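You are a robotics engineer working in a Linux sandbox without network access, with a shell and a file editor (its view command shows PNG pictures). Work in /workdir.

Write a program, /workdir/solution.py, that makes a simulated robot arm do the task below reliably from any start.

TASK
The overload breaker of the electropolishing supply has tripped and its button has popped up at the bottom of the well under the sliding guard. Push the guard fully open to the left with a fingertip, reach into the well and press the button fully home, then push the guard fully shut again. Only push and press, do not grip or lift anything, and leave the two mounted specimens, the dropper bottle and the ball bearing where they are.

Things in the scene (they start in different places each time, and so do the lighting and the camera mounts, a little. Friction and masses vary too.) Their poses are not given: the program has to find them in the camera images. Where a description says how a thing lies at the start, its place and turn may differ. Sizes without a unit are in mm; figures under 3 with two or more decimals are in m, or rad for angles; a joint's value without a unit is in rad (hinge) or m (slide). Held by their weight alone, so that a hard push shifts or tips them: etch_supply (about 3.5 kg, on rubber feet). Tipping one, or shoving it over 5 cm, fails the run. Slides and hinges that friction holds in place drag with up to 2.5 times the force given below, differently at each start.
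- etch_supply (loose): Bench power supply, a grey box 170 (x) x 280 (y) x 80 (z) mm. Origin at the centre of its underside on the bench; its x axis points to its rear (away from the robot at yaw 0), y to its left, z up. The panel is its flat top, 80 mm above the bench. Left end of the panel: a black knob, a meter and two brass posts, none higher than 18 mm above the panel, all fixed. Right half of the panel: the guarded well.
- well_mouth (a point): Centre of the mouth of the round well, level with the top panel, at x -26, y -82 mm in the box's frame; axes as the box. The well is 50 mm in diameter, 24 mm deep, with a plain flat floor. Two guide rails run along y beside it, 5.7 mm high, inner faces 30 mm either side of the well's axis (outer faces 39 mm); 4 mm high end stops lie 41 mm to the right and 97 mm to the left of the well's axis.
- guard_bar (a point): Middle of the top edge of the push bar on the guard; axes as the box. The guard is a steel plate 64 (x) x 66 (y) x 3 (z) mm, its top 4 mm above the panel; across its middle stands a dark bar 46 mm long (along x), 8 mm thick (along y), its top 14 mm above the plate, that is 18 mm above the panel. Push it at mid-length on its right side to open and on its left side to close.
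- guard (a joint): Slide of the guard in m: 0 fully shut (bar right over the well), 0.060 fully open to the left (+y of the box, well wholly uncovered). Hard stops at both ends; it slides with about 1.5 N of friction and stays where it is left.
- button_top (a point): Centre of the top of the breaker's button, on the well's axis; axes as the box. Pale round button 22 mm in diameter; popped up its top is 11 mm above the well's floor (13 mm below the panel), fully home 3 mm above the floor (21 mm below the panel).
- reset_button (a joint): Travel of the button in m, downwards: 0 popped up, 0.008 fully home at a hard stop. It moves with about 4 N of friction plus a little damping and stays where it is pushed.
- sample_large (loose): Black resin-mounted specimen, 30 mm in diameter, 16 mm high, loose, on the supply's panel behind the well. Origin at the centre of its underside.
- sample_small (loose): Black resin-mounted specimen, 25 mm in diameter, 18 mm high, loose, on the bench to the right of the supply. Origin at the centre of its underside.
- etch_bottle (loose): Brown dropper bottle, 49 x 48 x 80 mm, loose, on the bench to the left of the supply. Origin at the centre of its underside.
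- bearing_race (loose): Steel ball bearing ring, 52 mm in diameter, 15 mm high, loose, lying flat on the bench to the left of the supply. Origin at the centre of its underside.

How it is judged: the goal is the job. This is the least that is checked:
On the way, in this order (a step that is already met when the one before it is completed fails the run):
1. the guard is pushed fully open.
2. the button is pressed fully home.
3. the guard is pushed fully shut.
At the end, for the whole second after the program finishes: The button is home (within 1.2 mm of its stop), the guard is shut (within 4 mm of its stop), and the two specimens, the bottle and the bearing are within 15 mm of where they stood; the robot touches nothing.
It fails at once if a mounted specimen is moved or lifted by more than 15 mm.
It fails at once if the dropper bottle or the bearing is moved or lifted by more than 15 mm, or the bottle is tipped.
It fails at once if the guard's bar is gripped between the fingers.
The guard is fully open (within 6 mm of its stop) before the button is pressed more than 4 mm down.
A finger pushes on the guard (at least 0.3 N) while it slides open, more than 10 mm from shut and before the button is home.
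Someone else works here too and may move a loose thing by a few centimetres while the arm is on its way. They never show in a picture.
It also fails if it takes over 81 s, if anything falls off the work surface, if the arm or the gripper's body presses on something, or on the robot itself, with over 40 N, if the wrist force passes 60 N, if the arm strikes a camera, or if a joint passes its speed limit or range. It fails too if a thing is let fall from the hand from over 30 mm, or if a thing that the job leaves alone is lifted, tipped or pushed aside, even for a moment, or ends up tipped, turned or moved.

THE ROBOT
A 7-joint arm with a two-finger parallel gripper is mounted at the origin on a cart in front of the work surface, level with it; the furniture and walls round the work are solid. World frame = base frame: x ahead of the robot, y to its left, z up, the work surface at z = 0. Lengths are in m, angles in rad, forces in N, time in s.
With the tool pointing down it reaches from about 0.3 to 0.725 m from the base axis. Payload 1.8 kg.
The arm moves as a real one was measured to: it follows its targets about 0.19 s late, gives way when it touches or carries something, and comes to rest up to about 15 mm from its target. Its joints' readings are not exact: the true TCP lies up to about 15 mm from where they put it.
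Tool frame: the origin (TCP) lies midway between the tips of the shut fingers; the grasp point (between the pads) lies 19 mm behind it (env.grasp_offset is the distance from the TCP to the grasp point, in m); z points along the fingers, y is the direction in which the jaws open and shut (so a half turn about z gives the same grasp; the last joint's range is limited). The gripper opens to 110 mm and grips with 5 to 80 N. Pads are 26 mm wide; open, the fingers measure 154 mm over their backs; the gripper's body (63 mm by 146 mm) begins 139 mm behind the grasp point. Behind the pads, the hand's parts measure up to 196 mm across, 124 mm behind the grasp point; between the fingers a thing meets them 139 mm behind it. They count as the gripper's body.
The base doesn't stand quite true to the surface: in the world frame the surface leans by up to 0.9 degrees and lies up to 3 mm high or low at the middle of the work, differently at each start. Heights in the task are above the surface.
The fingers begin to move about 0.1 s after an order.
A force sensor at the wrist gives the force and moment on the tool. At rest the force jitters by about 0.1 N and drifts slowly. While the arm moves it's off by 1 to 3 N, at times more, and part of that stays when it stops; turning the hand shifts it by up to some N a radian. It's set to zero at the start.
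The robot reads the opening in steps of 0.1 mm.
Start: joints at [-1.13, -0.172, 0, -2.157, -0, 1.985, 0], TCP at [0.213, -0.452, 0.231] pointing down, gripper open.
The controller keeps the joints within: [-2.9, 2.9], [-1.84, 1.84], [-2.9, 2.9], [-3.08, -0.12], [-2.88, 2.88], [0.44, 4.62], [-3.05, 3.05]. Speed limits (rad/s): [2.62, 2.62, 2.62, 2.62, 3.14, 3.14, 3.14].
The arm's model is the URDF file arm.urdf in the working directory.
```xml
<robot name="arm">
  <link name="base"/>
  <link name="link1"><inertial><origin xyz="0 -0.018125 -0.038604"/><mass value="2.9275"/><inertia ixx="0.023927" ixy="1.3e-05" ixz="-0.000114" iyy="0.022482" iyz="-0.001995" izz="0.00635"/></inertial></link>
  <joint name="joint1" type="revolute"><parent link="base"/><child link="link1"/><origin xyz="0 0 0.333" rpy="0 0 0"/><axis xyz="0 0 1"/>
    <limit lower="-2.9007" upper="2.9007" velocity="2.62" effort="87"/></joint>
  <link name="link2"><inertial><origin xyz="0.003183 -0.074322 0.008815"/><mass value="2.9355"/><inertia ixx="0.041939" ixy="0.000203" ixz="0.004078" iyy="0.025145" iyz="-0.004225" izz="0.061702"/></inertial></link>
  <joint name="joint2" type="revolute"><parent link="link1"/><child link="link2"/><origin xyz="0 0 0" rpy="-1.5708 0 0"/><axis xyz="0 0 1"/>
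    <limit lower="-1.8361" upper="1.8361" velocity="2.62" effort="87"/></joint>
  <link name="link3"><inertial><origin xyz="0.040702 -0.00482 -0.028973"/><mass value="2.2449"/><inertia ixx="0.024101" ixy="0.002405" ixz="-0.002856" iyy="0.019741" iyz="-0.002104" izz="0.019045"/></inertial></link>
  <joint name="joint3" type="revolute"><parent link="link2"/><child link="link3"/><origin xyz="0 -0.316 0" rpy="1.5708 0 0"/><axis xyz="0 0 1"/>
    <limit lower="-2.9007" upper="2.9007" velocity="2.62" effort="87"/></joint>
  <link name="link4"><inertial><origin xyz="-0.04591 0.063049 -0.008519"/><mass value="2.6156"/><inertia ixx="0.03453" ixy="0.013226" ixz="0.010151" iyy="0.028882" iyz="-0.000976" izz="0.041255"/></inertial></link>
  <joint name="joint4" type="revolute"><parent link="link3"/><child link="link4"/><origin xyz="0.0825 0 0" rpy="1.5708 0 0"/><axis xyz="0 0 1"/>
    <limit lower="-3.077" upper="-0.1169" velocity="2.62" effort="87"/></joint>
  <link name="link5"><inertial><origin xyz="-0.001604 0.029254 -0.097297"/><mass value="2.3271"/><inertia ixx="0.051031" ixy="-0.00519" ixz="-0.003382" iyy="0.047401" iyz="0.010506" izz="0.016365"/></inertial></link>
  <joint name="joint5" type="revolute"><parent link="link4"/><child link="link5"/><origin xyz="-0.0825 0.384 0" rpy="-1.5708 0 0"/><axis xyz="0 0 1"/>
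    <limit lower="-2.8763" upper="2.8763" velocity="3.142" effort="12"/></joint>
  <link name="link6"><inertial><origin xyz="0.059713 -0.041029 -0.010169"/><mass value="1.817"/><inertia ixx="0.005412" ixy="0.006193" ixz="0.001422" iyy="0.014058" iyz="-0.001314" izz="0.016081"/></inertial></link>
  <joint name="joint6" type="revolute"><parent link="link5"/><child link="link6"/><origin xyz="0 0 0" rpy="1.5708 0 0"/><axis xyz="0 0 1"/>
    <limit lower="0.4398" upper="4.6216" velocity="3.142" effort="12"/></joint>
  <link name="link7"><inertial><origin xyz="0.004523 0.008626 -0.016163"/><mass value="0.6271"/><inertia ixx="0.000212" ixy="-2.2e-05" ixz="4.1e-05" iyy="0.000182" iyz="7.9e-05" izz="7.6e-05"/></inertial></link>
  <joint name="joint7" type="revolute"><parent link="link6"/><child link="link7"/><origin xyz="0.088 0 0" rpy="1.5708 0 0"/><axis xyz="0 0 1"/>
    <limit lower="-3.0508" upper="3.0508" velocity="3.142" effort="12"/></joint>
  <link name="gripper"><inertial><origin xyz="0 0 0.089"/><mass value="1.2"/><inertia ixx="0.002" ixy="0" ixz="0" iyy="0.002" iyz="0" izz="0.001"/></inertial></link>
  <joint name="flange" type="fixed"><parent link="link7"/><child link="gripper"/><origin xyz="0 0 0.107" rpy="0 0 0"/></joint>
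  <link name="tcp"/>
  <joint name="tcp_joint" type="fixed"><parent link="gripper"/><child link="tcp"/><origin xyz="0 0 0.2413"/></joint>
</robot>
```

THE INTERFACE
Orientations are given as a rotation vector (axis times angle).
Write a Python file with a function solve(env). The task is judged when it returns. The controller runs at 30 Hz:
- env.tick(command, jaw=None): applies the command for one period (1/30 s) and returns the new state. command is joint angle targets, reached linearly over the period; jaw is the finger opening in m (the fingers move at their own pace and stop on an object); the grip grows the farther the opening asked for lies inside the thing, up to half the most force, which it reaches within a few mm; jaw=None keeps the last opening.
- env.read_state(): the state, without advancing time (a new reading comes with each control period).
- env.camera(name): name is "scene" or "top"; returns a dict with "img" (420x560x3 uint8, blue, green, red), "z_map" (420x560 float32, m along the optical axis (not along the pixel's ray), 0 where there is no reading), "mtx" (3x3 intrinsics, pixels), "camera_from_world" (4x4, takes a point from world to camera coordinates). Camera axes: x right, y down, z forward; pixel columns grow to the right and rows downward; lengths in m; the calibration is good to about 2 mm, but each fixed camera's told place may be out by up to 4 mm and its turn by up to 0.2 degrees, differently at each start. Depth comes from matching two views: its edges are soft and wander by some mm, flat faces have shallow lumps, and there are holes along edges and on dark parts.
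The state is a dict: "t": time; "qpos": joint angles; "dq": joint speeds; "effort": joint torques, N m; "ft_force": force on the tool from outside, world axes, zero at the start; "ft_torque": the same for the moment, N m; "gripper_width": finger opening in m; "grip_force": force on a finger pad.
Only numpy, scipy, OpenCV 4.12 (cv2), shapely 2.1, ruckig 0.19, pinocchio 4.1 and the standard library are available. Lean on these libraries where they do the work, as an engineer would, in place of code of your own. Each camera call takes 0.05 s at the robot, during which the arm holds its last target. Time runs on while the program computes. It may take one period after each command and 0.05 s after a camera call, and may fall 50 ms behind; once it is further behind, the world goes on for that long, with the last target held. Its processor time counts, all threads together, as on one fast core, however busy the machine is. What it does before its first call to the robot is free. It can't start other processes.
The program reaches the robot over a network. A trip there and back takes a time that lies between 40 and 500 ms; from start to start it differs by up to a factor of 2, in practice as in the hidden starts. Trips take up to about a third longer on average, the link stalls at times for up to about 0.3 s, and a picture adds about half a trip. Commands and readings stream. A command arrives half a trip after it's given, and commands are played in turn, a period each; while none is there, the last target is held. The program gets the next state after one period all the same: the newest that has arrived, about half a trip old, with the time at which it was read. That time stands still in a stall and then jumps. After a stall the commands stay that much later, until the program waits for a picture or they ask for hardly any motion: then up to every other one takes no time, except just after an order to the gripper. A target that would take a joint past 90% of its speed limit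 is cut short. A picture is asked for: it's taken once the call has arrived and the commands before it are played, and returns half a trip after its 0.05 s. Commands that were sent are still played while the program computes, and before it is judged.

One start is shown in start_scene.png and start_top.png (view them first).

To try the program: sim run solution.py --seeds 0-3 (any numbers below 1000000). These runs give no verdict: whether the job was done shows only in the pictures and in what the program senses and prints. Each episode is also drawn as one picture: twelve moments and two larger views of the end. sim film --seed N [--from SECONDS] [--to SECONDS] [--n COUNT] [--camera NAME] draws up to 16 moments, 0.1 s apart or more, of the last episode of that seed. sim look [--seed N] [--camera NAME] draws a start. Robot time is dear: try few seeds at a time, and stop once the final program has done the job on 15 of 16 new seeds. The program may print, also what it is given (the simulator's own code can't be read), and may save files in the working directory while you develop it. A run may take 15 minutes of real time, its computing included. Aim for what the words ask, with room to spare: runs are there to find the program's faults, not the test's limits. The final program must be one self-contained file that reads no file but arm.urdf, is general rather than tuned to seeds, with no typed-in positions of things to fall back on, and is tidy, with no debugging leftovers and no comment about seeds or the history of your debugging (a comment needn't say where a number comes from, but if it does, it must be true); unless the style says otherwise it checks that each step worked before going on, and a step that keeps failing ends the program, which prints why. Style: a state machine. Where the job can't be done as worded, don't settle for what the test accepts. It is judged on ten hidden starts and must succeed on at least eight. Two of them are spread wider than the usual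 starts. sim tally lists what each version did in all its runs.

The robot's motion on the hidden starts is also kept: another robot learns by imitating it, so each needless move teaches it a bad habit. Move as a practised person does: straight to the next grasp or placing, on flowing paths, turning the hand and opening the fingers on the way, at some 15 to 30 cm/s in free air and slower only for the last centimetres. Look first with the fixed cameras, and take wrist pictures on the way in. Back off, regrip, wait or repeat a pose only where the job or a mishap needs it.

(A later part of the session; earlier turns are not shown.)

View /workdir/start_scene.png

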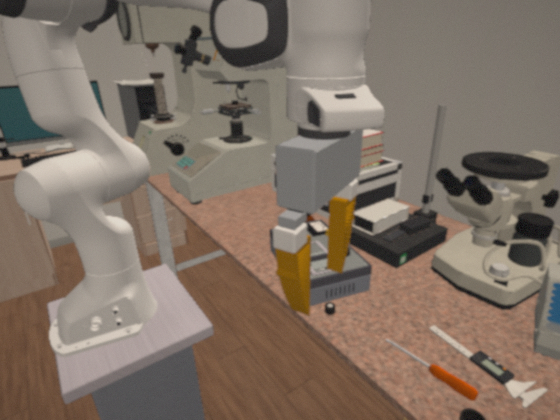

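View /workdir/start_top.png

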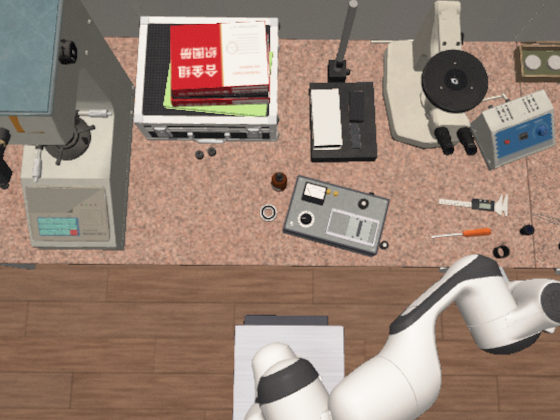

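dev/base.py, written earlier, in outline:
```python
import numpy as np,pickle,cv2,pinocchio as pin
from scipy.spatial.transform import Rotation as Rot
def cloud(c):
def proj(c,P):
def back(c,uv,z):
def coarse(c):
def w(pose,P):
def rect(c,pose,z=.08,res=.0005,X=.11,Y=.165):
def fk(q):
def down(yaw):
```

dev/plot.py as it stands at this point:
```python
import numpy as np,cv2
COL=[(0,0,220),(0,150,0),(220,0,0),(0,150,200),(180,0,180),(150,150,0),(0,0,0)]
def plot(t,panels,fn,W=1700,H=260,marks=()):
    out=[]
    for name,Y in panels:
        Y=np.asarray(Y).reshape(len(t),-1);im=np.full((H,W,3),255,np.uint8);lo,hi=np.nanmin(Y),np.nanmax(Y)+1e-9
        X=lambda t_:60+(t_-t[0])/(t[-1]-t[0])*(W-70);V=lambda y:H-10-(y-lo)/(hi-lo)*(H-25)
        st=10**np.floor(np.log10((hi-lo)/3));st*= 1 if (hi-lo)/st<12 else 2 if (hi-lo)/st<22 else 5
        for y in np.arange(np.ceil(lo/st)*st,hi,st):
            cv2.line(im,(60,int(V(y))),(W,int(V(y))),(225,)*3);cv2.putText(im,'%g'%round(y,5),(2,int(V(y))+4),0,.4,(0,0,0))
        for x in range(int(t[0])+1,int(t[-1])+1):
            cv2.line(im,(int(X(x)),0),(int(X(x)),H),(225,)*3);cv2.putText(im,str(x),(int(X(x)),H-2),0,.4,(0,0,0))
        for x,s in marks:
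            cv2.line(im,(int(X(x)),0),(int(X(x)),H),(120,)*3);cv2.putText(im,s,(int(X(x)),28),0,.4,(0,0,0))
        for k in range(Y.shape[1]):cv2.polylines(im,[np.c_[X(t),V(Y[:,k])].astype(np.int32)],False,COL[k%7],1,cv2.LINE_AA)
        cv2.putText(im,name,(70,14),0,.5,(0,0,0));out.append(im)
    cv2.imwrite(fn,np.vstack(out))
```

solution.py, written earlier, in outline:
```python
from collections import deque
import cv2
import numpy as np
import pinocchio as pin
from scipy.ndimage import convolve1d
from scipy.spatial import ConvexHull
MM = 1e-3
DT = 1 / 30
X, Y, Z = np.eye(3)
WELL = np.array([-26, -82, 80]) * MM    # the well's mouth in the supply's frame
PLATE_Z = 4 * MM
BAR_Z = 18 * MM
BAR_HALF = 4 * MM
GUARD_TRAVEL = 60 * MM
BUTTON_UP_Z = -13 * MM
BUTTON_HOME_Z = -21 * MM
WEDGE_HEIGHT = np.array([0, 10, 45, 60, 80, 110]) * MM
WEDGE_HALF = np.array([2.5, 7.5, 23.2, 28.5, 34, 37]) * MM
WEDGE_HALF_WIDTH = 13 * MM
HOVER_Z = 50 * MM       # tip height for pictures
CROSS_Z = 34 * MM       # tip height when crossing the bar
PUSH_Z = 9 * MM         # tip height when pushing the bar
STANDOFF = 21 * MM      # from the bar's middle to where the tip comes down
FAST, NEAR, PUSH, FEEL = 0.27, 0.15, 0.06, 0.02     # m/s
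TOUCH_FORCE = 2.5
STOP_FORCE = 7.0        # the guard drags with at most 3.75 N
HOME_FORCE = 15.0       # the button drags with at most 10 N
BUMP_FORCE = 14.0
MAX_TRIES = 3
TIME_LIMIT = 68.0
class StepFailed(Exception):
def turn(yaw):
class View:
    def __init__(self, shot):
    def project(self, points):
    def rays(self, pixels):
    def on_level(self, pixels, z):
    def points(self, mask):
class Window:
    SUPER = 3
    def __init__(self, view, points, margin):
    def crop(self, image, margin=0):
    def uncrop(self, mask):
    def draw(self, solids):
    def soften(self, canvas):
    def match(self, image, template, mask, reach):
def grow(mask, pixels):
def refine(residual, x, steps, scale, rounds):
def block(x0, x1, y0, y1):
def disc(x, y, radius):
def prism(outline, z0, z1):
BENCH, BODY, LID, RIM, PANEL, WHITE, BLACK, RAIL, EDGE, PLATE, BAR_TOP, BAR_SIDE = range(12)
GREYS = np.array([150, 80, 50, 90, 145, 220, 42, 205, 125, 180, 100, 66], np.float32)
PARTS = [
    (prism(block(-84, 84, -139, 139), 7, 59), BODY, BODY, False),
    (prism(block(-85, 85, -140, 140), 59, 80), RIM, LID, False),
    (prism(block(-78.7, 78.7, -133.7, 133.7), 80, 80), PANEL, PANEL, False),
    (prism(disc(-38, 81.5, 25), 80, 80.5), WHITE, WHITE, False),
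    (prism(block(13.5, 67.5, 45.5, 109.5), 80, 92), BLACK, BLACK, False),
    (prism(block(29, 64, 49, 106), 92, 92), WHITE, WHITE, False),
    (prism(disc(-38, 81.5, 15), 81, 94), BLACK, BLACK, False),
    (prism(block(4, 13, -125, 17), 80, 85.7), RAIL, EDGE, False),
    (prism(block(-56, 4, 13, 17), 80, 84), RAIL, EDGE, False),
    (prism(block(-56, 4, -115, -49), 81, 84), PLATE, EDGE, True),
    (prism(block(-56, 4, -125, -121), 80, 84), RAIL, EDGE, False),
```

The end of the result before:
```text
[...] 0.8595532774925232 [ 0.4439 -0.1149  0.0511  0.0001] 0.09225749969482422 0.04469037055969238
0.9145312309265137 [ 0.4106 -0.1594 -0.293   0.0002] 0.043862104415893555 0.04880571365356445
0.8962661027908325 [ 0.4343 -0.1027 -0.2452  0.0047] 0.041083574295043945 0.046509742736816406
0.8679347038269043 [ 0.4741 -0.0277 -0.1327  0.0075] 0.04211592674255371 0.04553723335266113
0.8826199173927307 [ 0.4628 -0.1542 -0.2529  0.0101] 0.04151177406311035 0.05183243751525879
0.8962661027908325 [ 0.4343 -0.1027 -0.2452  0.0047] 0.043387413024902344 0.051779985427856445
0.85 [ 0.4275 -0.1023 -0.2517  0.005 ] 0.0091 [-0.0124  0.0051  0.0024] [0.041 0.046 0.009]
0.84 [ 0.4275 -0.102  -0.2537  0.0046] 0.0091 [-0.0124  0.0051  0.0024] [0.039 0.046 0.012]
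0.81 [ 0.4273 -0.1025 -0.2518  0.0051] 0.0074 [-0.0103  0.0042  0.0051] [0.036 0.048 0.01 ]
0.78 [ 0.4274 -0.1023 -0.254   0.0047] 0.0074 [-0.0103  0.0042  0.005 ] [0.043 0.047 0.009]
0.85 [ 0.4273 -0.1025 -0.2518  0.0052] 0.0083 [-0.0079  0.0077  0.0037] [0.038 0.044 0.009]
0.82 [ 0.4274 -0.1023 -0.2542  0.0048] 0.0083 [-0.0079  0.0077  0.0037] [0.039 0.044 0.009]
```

```bash
cd /workdir; cat > dev/logged.py <<'E'
exec(open('solution.py').read())
import pickle
class Tap:
    def __init__(s,env):s.env=env;s.log=[];s.pics=[];s.job=None
    def read_state(s):return s.env.read_state()
    def tick(s,q,jaw=None):
        st=s.env.tick(q,jaw);j=s.job
        s.log.append(dict(q=np.array(q),s=st,target=j.arm.target.copy(),origin=j.origin.copy(),axes=j.axes,f0=j.arm.force_zero));return st
    def camera(s,n):
        c=s.env.camera(n);s.pics.append((n,c,s.env.read_state()));return c
def solve(env):
    np.set_printoptions(suppress=True,precision=4)
    t=Tap(env);t.job=j=Job(t);ad=j.adopt
    def adopt(p,o,*a):print('  t %.1f adopt'%j.arm.state['t'],p,(o*1e3).round(1));ad(p,o,*a)
    j.adopt=adopt
    try:j.run()
    finally:
        n='data/r%05d.pkl'%(int(abs(t.pics[0][1]['camera_from_world'][0,3])*1e8)%100000);print(n)
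        pickle.dump((t.log,t.pics),open(n,'wb'))
E
cat > dev/pl.py <<'E'
from base import *
from plot import plot
import sys
ims=[]
for f in sys.argv[1:]:
    log,pics=pickle.load(open(f'data/r{f}.pkl','rb'))
    t=np.array([l['s']['t'] for l in log]);k=t>2.5;log=[l for l,a in zip(log,k) if a];t=t[k]
    o,A=log[-1]['origin'],log[-1]['axes']
    P=(np.array([l['target'] for l in log])-o)@A*1e3;T=(np.array([fk(l['s']['qpos'])[0] for l in log])-o)@A*1e3
    Fo=np.array([l['s']['ft_force']-l['f0'] for l in log])@A
    plot(t,[('x',np.c_[P[:,0],T[:,0]].clip(-15,15)),('y',np.c_[P[:,1],T[:,1]].clip(-30,99)),('z',np.c_[P[:,2],T[:,2]].clip(-50,60)),('F',Fo)],'p.png',W=1900//min(2,len(sys.argv)-1),H=200 if len(sys.argv)>3 else 300)
    ims.append(cv2.imread('p.png'))
if len(ims)==3:ims.append(ims[0]*0)
cv2.imwrite('p.png',np.hstack(ims) if len(ims)<3 else np.vstack([np.hstack(ims[:2]),np.hstack(ims[2:])]))
E
sim run dev/logged.py --seeds 0-1 --film
```

```text
seed 0: ran (16.42 s)
  peaks (forces smoothed over 0.04 s; joint_speed as a share of its limit): {'wrist_N': 19.72, 'joint_speed': 0.22}
  printed:
      t 0.2 adopt [ 0.4106 -0.1594 -0.293   0.0002] [0. 0. 0.]
      t 2.9 adopt [ 0.4122 -0.1551 -0.2973  0.0019] [ 0.1 10.6  3.5]
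    land [  0.5 -15.9  12.8]
    push True [ 5.4 50.7  7.2] 62.5
    press True [  0.1  -2.4 -21.8]
    push True [ 0.6  9.4 11.8] -0.2
    end [ 0.4122 -0.1553 -0.2981  0.0015] [ 0.4122 -0.1551 -0.2973  0.0019]
    Done: the button is home and the guard is shut.
    data/r22124.pkl
seed 1: ran (17.62 s)
  peaks (forces smoothed over 0.04 s; joint_speed as a share of its limit): {'wrist_N': 16.06, 'joint_speed': 0.25}
  printed:
      t 0.2 adopt [0.5197 0.0915 0.2682 0.0102] [0. 0. 0.]
      t 3.9 adopt [0.5254 0.0881 0.2665 0.0097] [-5.6  2.5  3.8]
    land [-2.9 -8.7 11.9]
    push True [ 4.2 48.9  7.2] 60.7
    press True [ -0.2  -4.  -21.7]
    push True [-0.8  7.3 12. ] -2.2
    end [ 0.5253  0.088   0.266  -0.0002] [0.5254 0.0881 0.2665 0.0097]
    Done: the button is home and the guard is shut.
    data/r83941.pkl
seed 0 drawn, picture: /workdir/pics/film_9_0.png
seed 1 drawn, picture: /workdir/pics/film_9_1.png
2 run
```

```bash
cd /workdir; python dev/pl.py 22124 83941
```

View /workdir/p.png

View /workdir/pics/film_9_0.png

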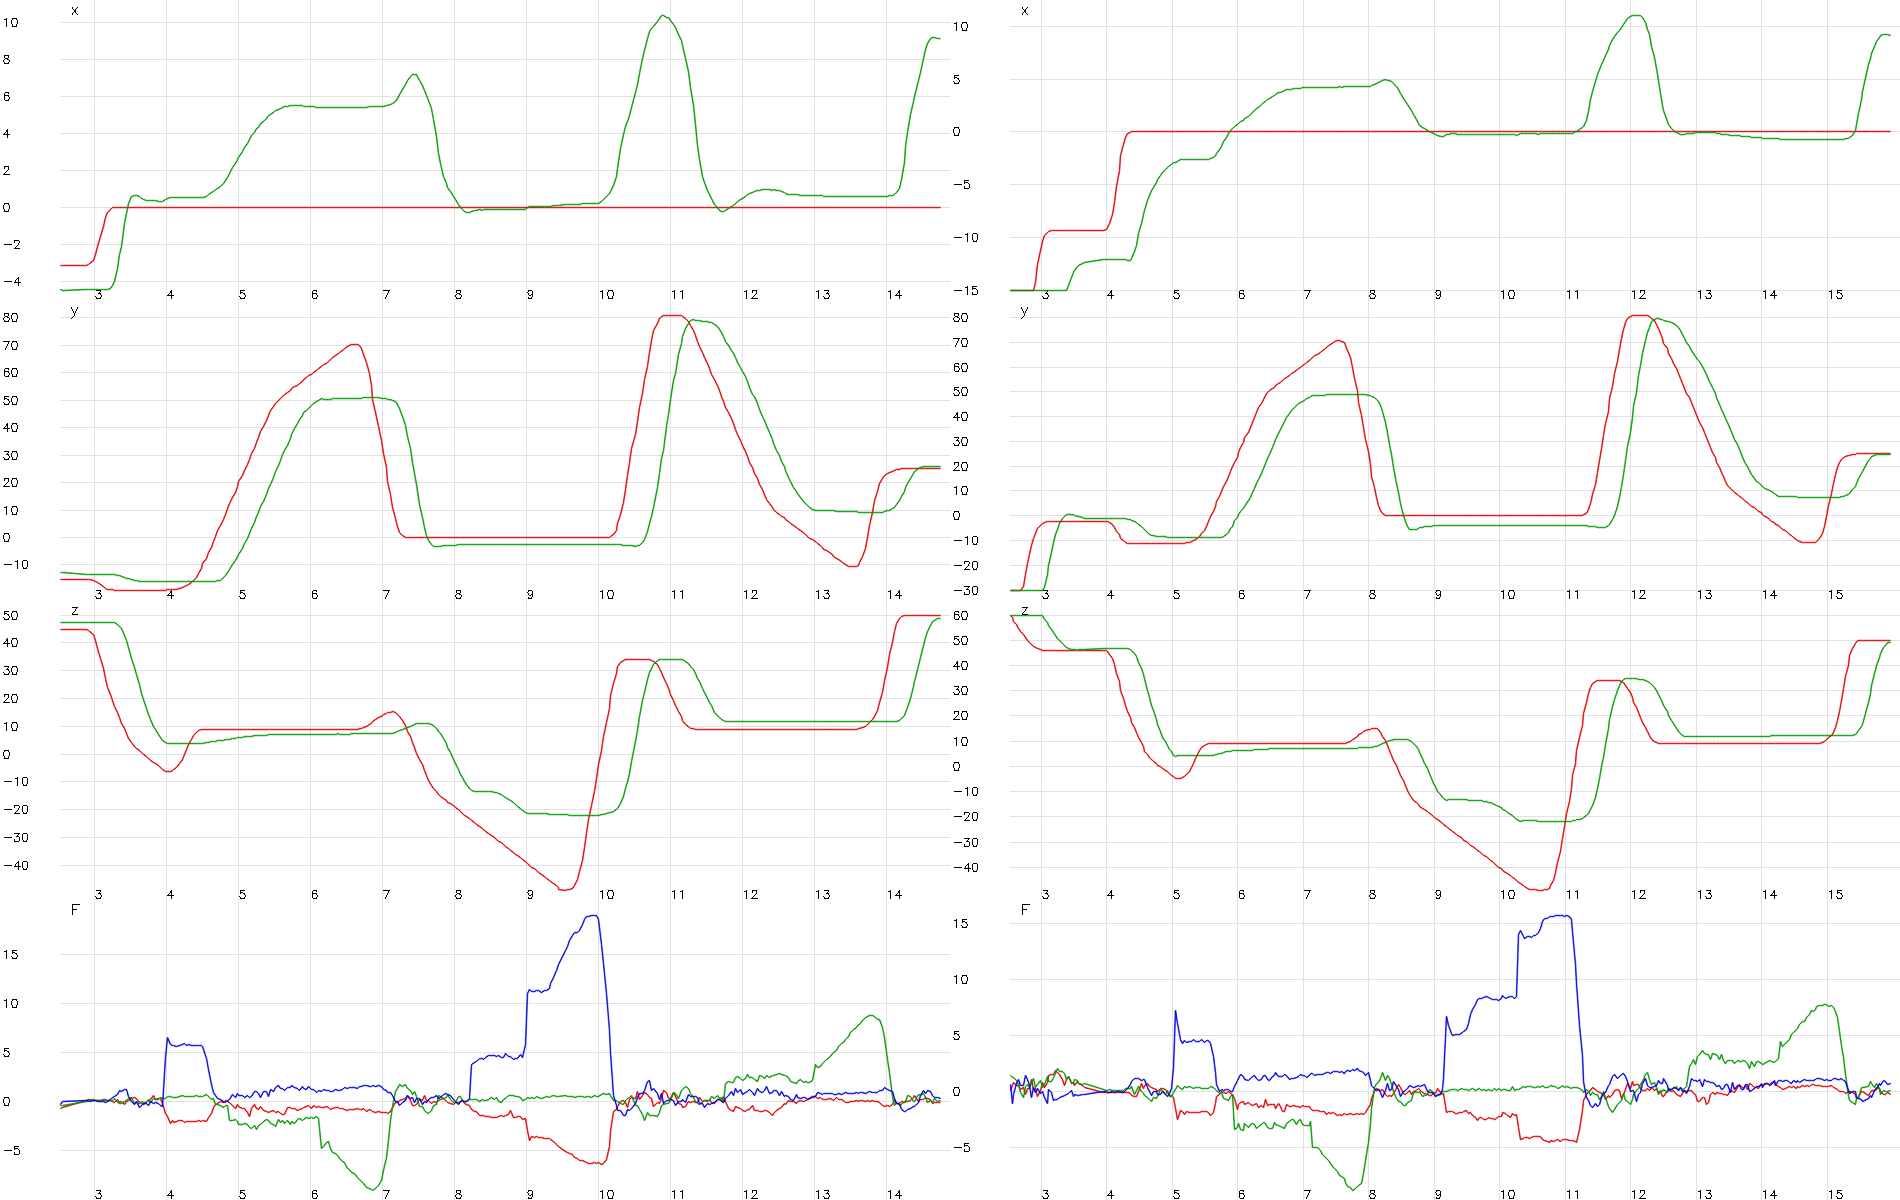

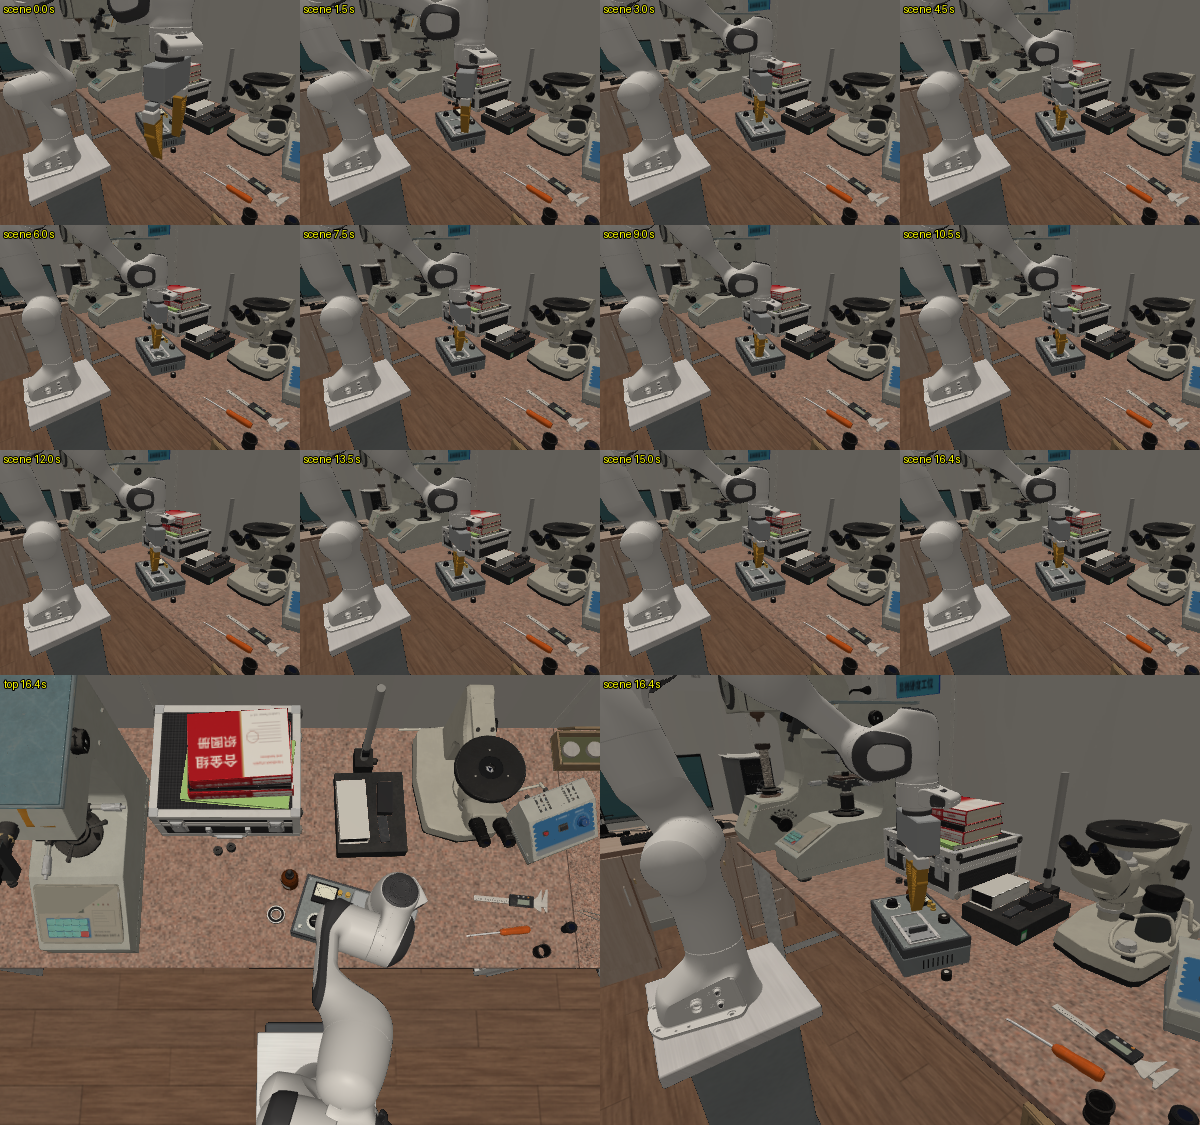

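```bash
cd /workdir; cat > dev/ov.py <<'E'
import sys;sys.path.insert(0,'.')
from solution import *
import pickle,base
np.set_printoptions(suppress=True,precision=4)
A=[]
for f in sys.argv[1:]:
    log,pics=pickle.load(open(f'data/r{f}.pkl','rb'))
    v=View(pics[0][1]);p=fit_supply(v,search_supply(v,spot_supply(v),6,[0.])[1])
    for n,c,st in pics[1:]:
        v=View(c);q=fit_supply(v,search_supply(v,p,24,np.linspace(-.2,.2,5))[1]);tcp,R=base.fk(st['qpos']);e=panel_depth_error(v,q);o=fit_fingers(v,tcp,R,e)
        print(f,q,e,o,(place(q,np.zeros(3))-o-log[-1]['origin'])@log[-1]['axes']*1e3)
        u0,v0=v.project(tcp).astype(int)-[35,45];S=8
        im=cv2.resize(c['img'][v0:v0+80,u0:u0+70],None,fx=S,fy=S,interpolation=cv2.INTER_CUBIC)
        for P in [WEDGE@R.T+tcp+o]+[place(q,a[0]+a[3]*q[3]*Y) for a in PARTS[7:]]:
            cv2.polylines(im,[cv2.convexHull(((v.project(P)-[u0,v0]+.5)*S).astype(np.int32))],True,(255,0,0),1)
        A.append(im)
cv2.imwrite('a.png',np.hstack(A[:4]))
E
python dev/ov.py 22124 83941
```

View /workdir/a.png

```text
22124 [ 0.4122 -0.1551 -0.2973  0.0019] -0.01521000422334684 [0.0001 0.0106 0.0035] [-0.      0.     -8.8405]
22124 [ 0.4125 -0.1551 -0.2973  0.0013] -0.014575293813033574 [-0.0019  0.0092  0.0052] [  1.7721   2.0418 -10.5961]
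83941 [0.5254 0.0881 0.2665 0.0097] 0.001592372517296159 [-0.0056  0.0025  0.0038] [ 0.      0.     -7.9191]
83941 [ 0.525   0.0882  0.2641 -0.0006] 0.0008536444995186354 [-0.0047  0.0024  0.0012] [-1.3032  0.4715 -5.3229]
```

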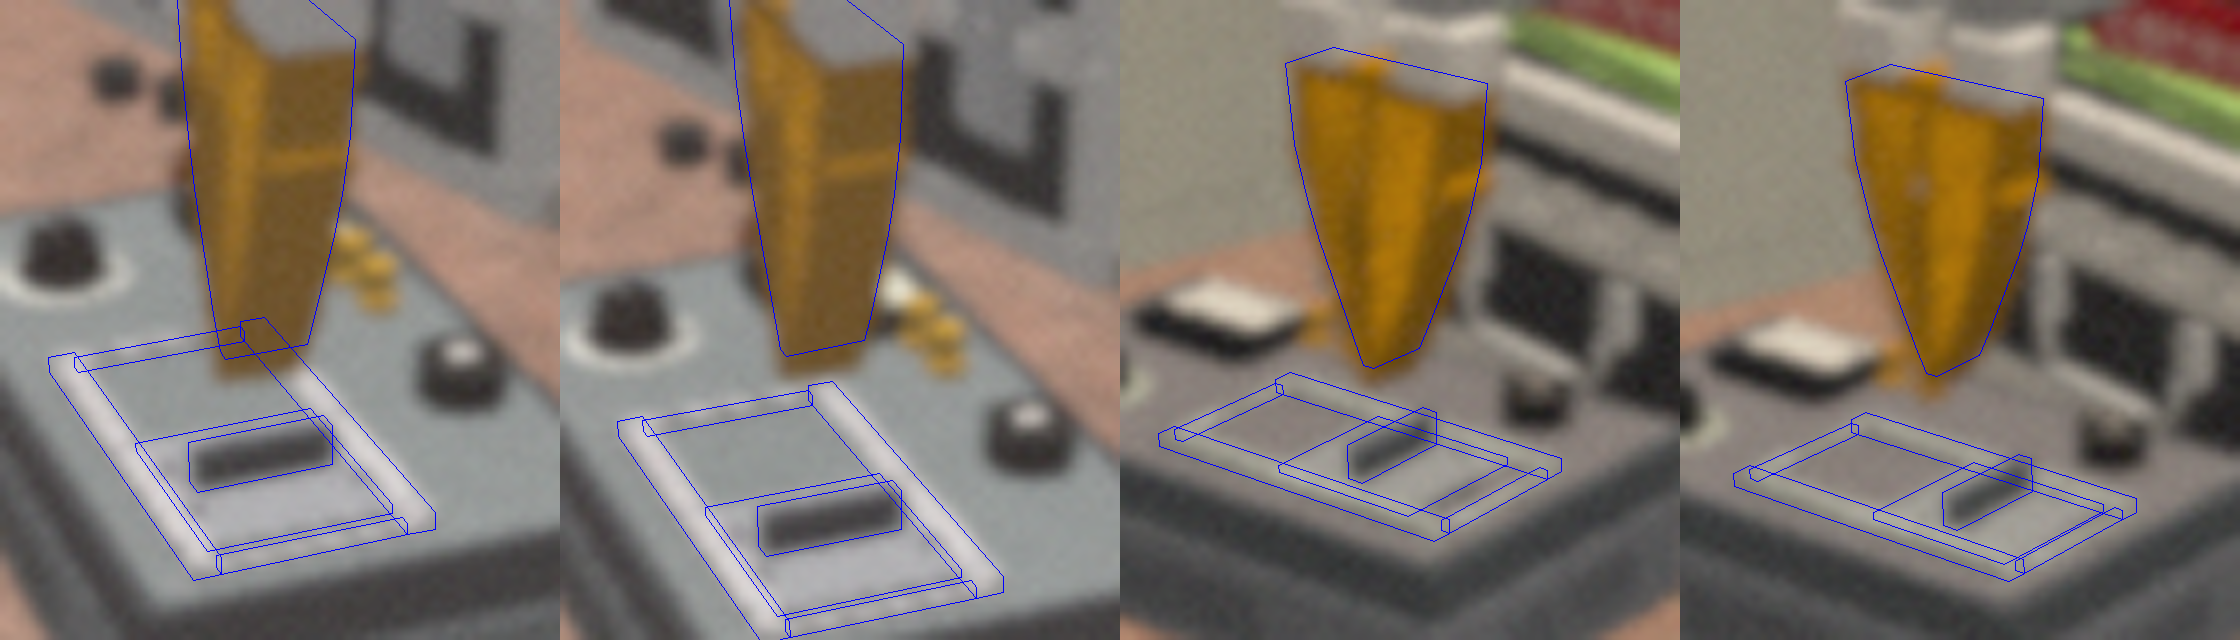

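```bash
cd /workdir; cat > dev/idn.py <<'E'
from base import *
import sys
np.set_printoptions(suppress=True,precision=3,linewidth=150)
for f in sys.argv[1:]:
    log=pickle.load(open(f'data/{f}.pkl','rb'))[0]
    q=np.array([l['s']['qpos'] for l in log]);dq=np.array([l['s']['dq'] for l in log]);Q=np.array([l['q'] for l in log]);E=np.array([l['s']['effort'] for l in log])
    Ft=np.array([np.r_[l['s']['ft_force'],0,0,0] for l in log]);t=np.array([l['s']['t'] for l in log])
    J=np.array([pin.computeFrameJacobian(M,D,a,F,pin.LOCAL_WORLD_ALIGNED).copy() for a in q]);g=np.array([pin.computeGeneralizedGravity(M,D,a).copy() for a in q])
    ext=np.einsum('nij,ni->nj',J,Ft)
    Jf=J.copy()
    for i,a in enumerate(q):
        R=fk(a)[1];Jf[i,:3]=J[i,:3]+pin.skew(R[:,2]*.2413)@J[i,3:]
    for name,JJ in(('tcp',J),('flange',Jf)):
      best=None
      for d in range(2,16):
        rows=[];b=[]
        for i in range(d+100,len(q)):
            e=Q[i-d]-q[i];a=JJ[i]
            A=np.c_[np.diag(e),a[:3].T@a[:3]@e,a[3:].T@a[3:]@e,-np.diag(dq[i]),-a[:3].T@a[:3]@dq[i],-a[3:].T@a[3:]@dq[i],np.eye(7)]
            rows.append(A);b.append(E[i]-g[i])
        A=np.vstack(rows);b=np.concatenate(b);x=np.linalg.lstsq(A,b,rcond=None)[0];r=(A@x-b).std()
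        if best is None or r<best[0]:best=(r,d,x)
      print(f,name,best[:2],best[2])
    fr=E-g+ext
    print('fric',[(round(np.median(fr[dq[:,j]>.02,j]),2),round(np.median(fr[dq[:,j]<-.02,j]),2)) for j in (0,1,3,5,6)])
E
python dev/idn.py r22124 r83941 2>&1 | sed 's/np.float64//g'
```

```text
r22124 tcp ((0.26514693994538874), 7) [ 49.343  47.061  38.202  53.801  33.664  19.027  14.107 314.598  -3.818   8.598  10.041  25.292   6.147 -17.757   1.506   1.337  29.286  -1.485
  -0.463   0.059  -0.522   0.308   0.023   0.218   0.025]
r22124 flange ((0.1303158371798874), 8) [ 41.01   32.111  38.114  33.074  33.968  25.18    9.506 392.748  17.834   5.34    7.959   7.636   6.89    3.834   1.704   1.081  31.045   0.898
  -0.164   0.154  -0.222   0.002  -0.008  -0.092  -0.035]
fric [((0.16), (-1.1)), ((0.91), (-1.0)), ((0.06), (-1.89)), ((0.28), (-1.28)), ((0.36), (-0.34))]
r83941 tcp ((0.27090075567225386), 7) [ 57.781  54.466  38.718  19.599  30.538  19.846  15.782 325.401  -2.993   7.656   9.251  10.595  -2.602 -21.684   2.235   1.087  27.074  -2.343
  -0.287   0.306  -0.28   -0.166  -0.034   0.127  -0.015]
r83941 flange ((0.0838089205640627), 7) [ 40.781  30.446  53.978  23.24   33.79   24.862   9.397 396.213  17.353   5.489   7.386   4.168   5.553   3.607   1.745   1.161  32.466   1.63
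  -0.07    0.332  -0.062  -0.021   0.01   -0.046  -0.031]
fric [((1.12), (-0.17)), ((0.82), (-1.07)), ((0.53), (-1.3)), ((0.68), (-0.94)), ((0.36), (-0.34))]
```

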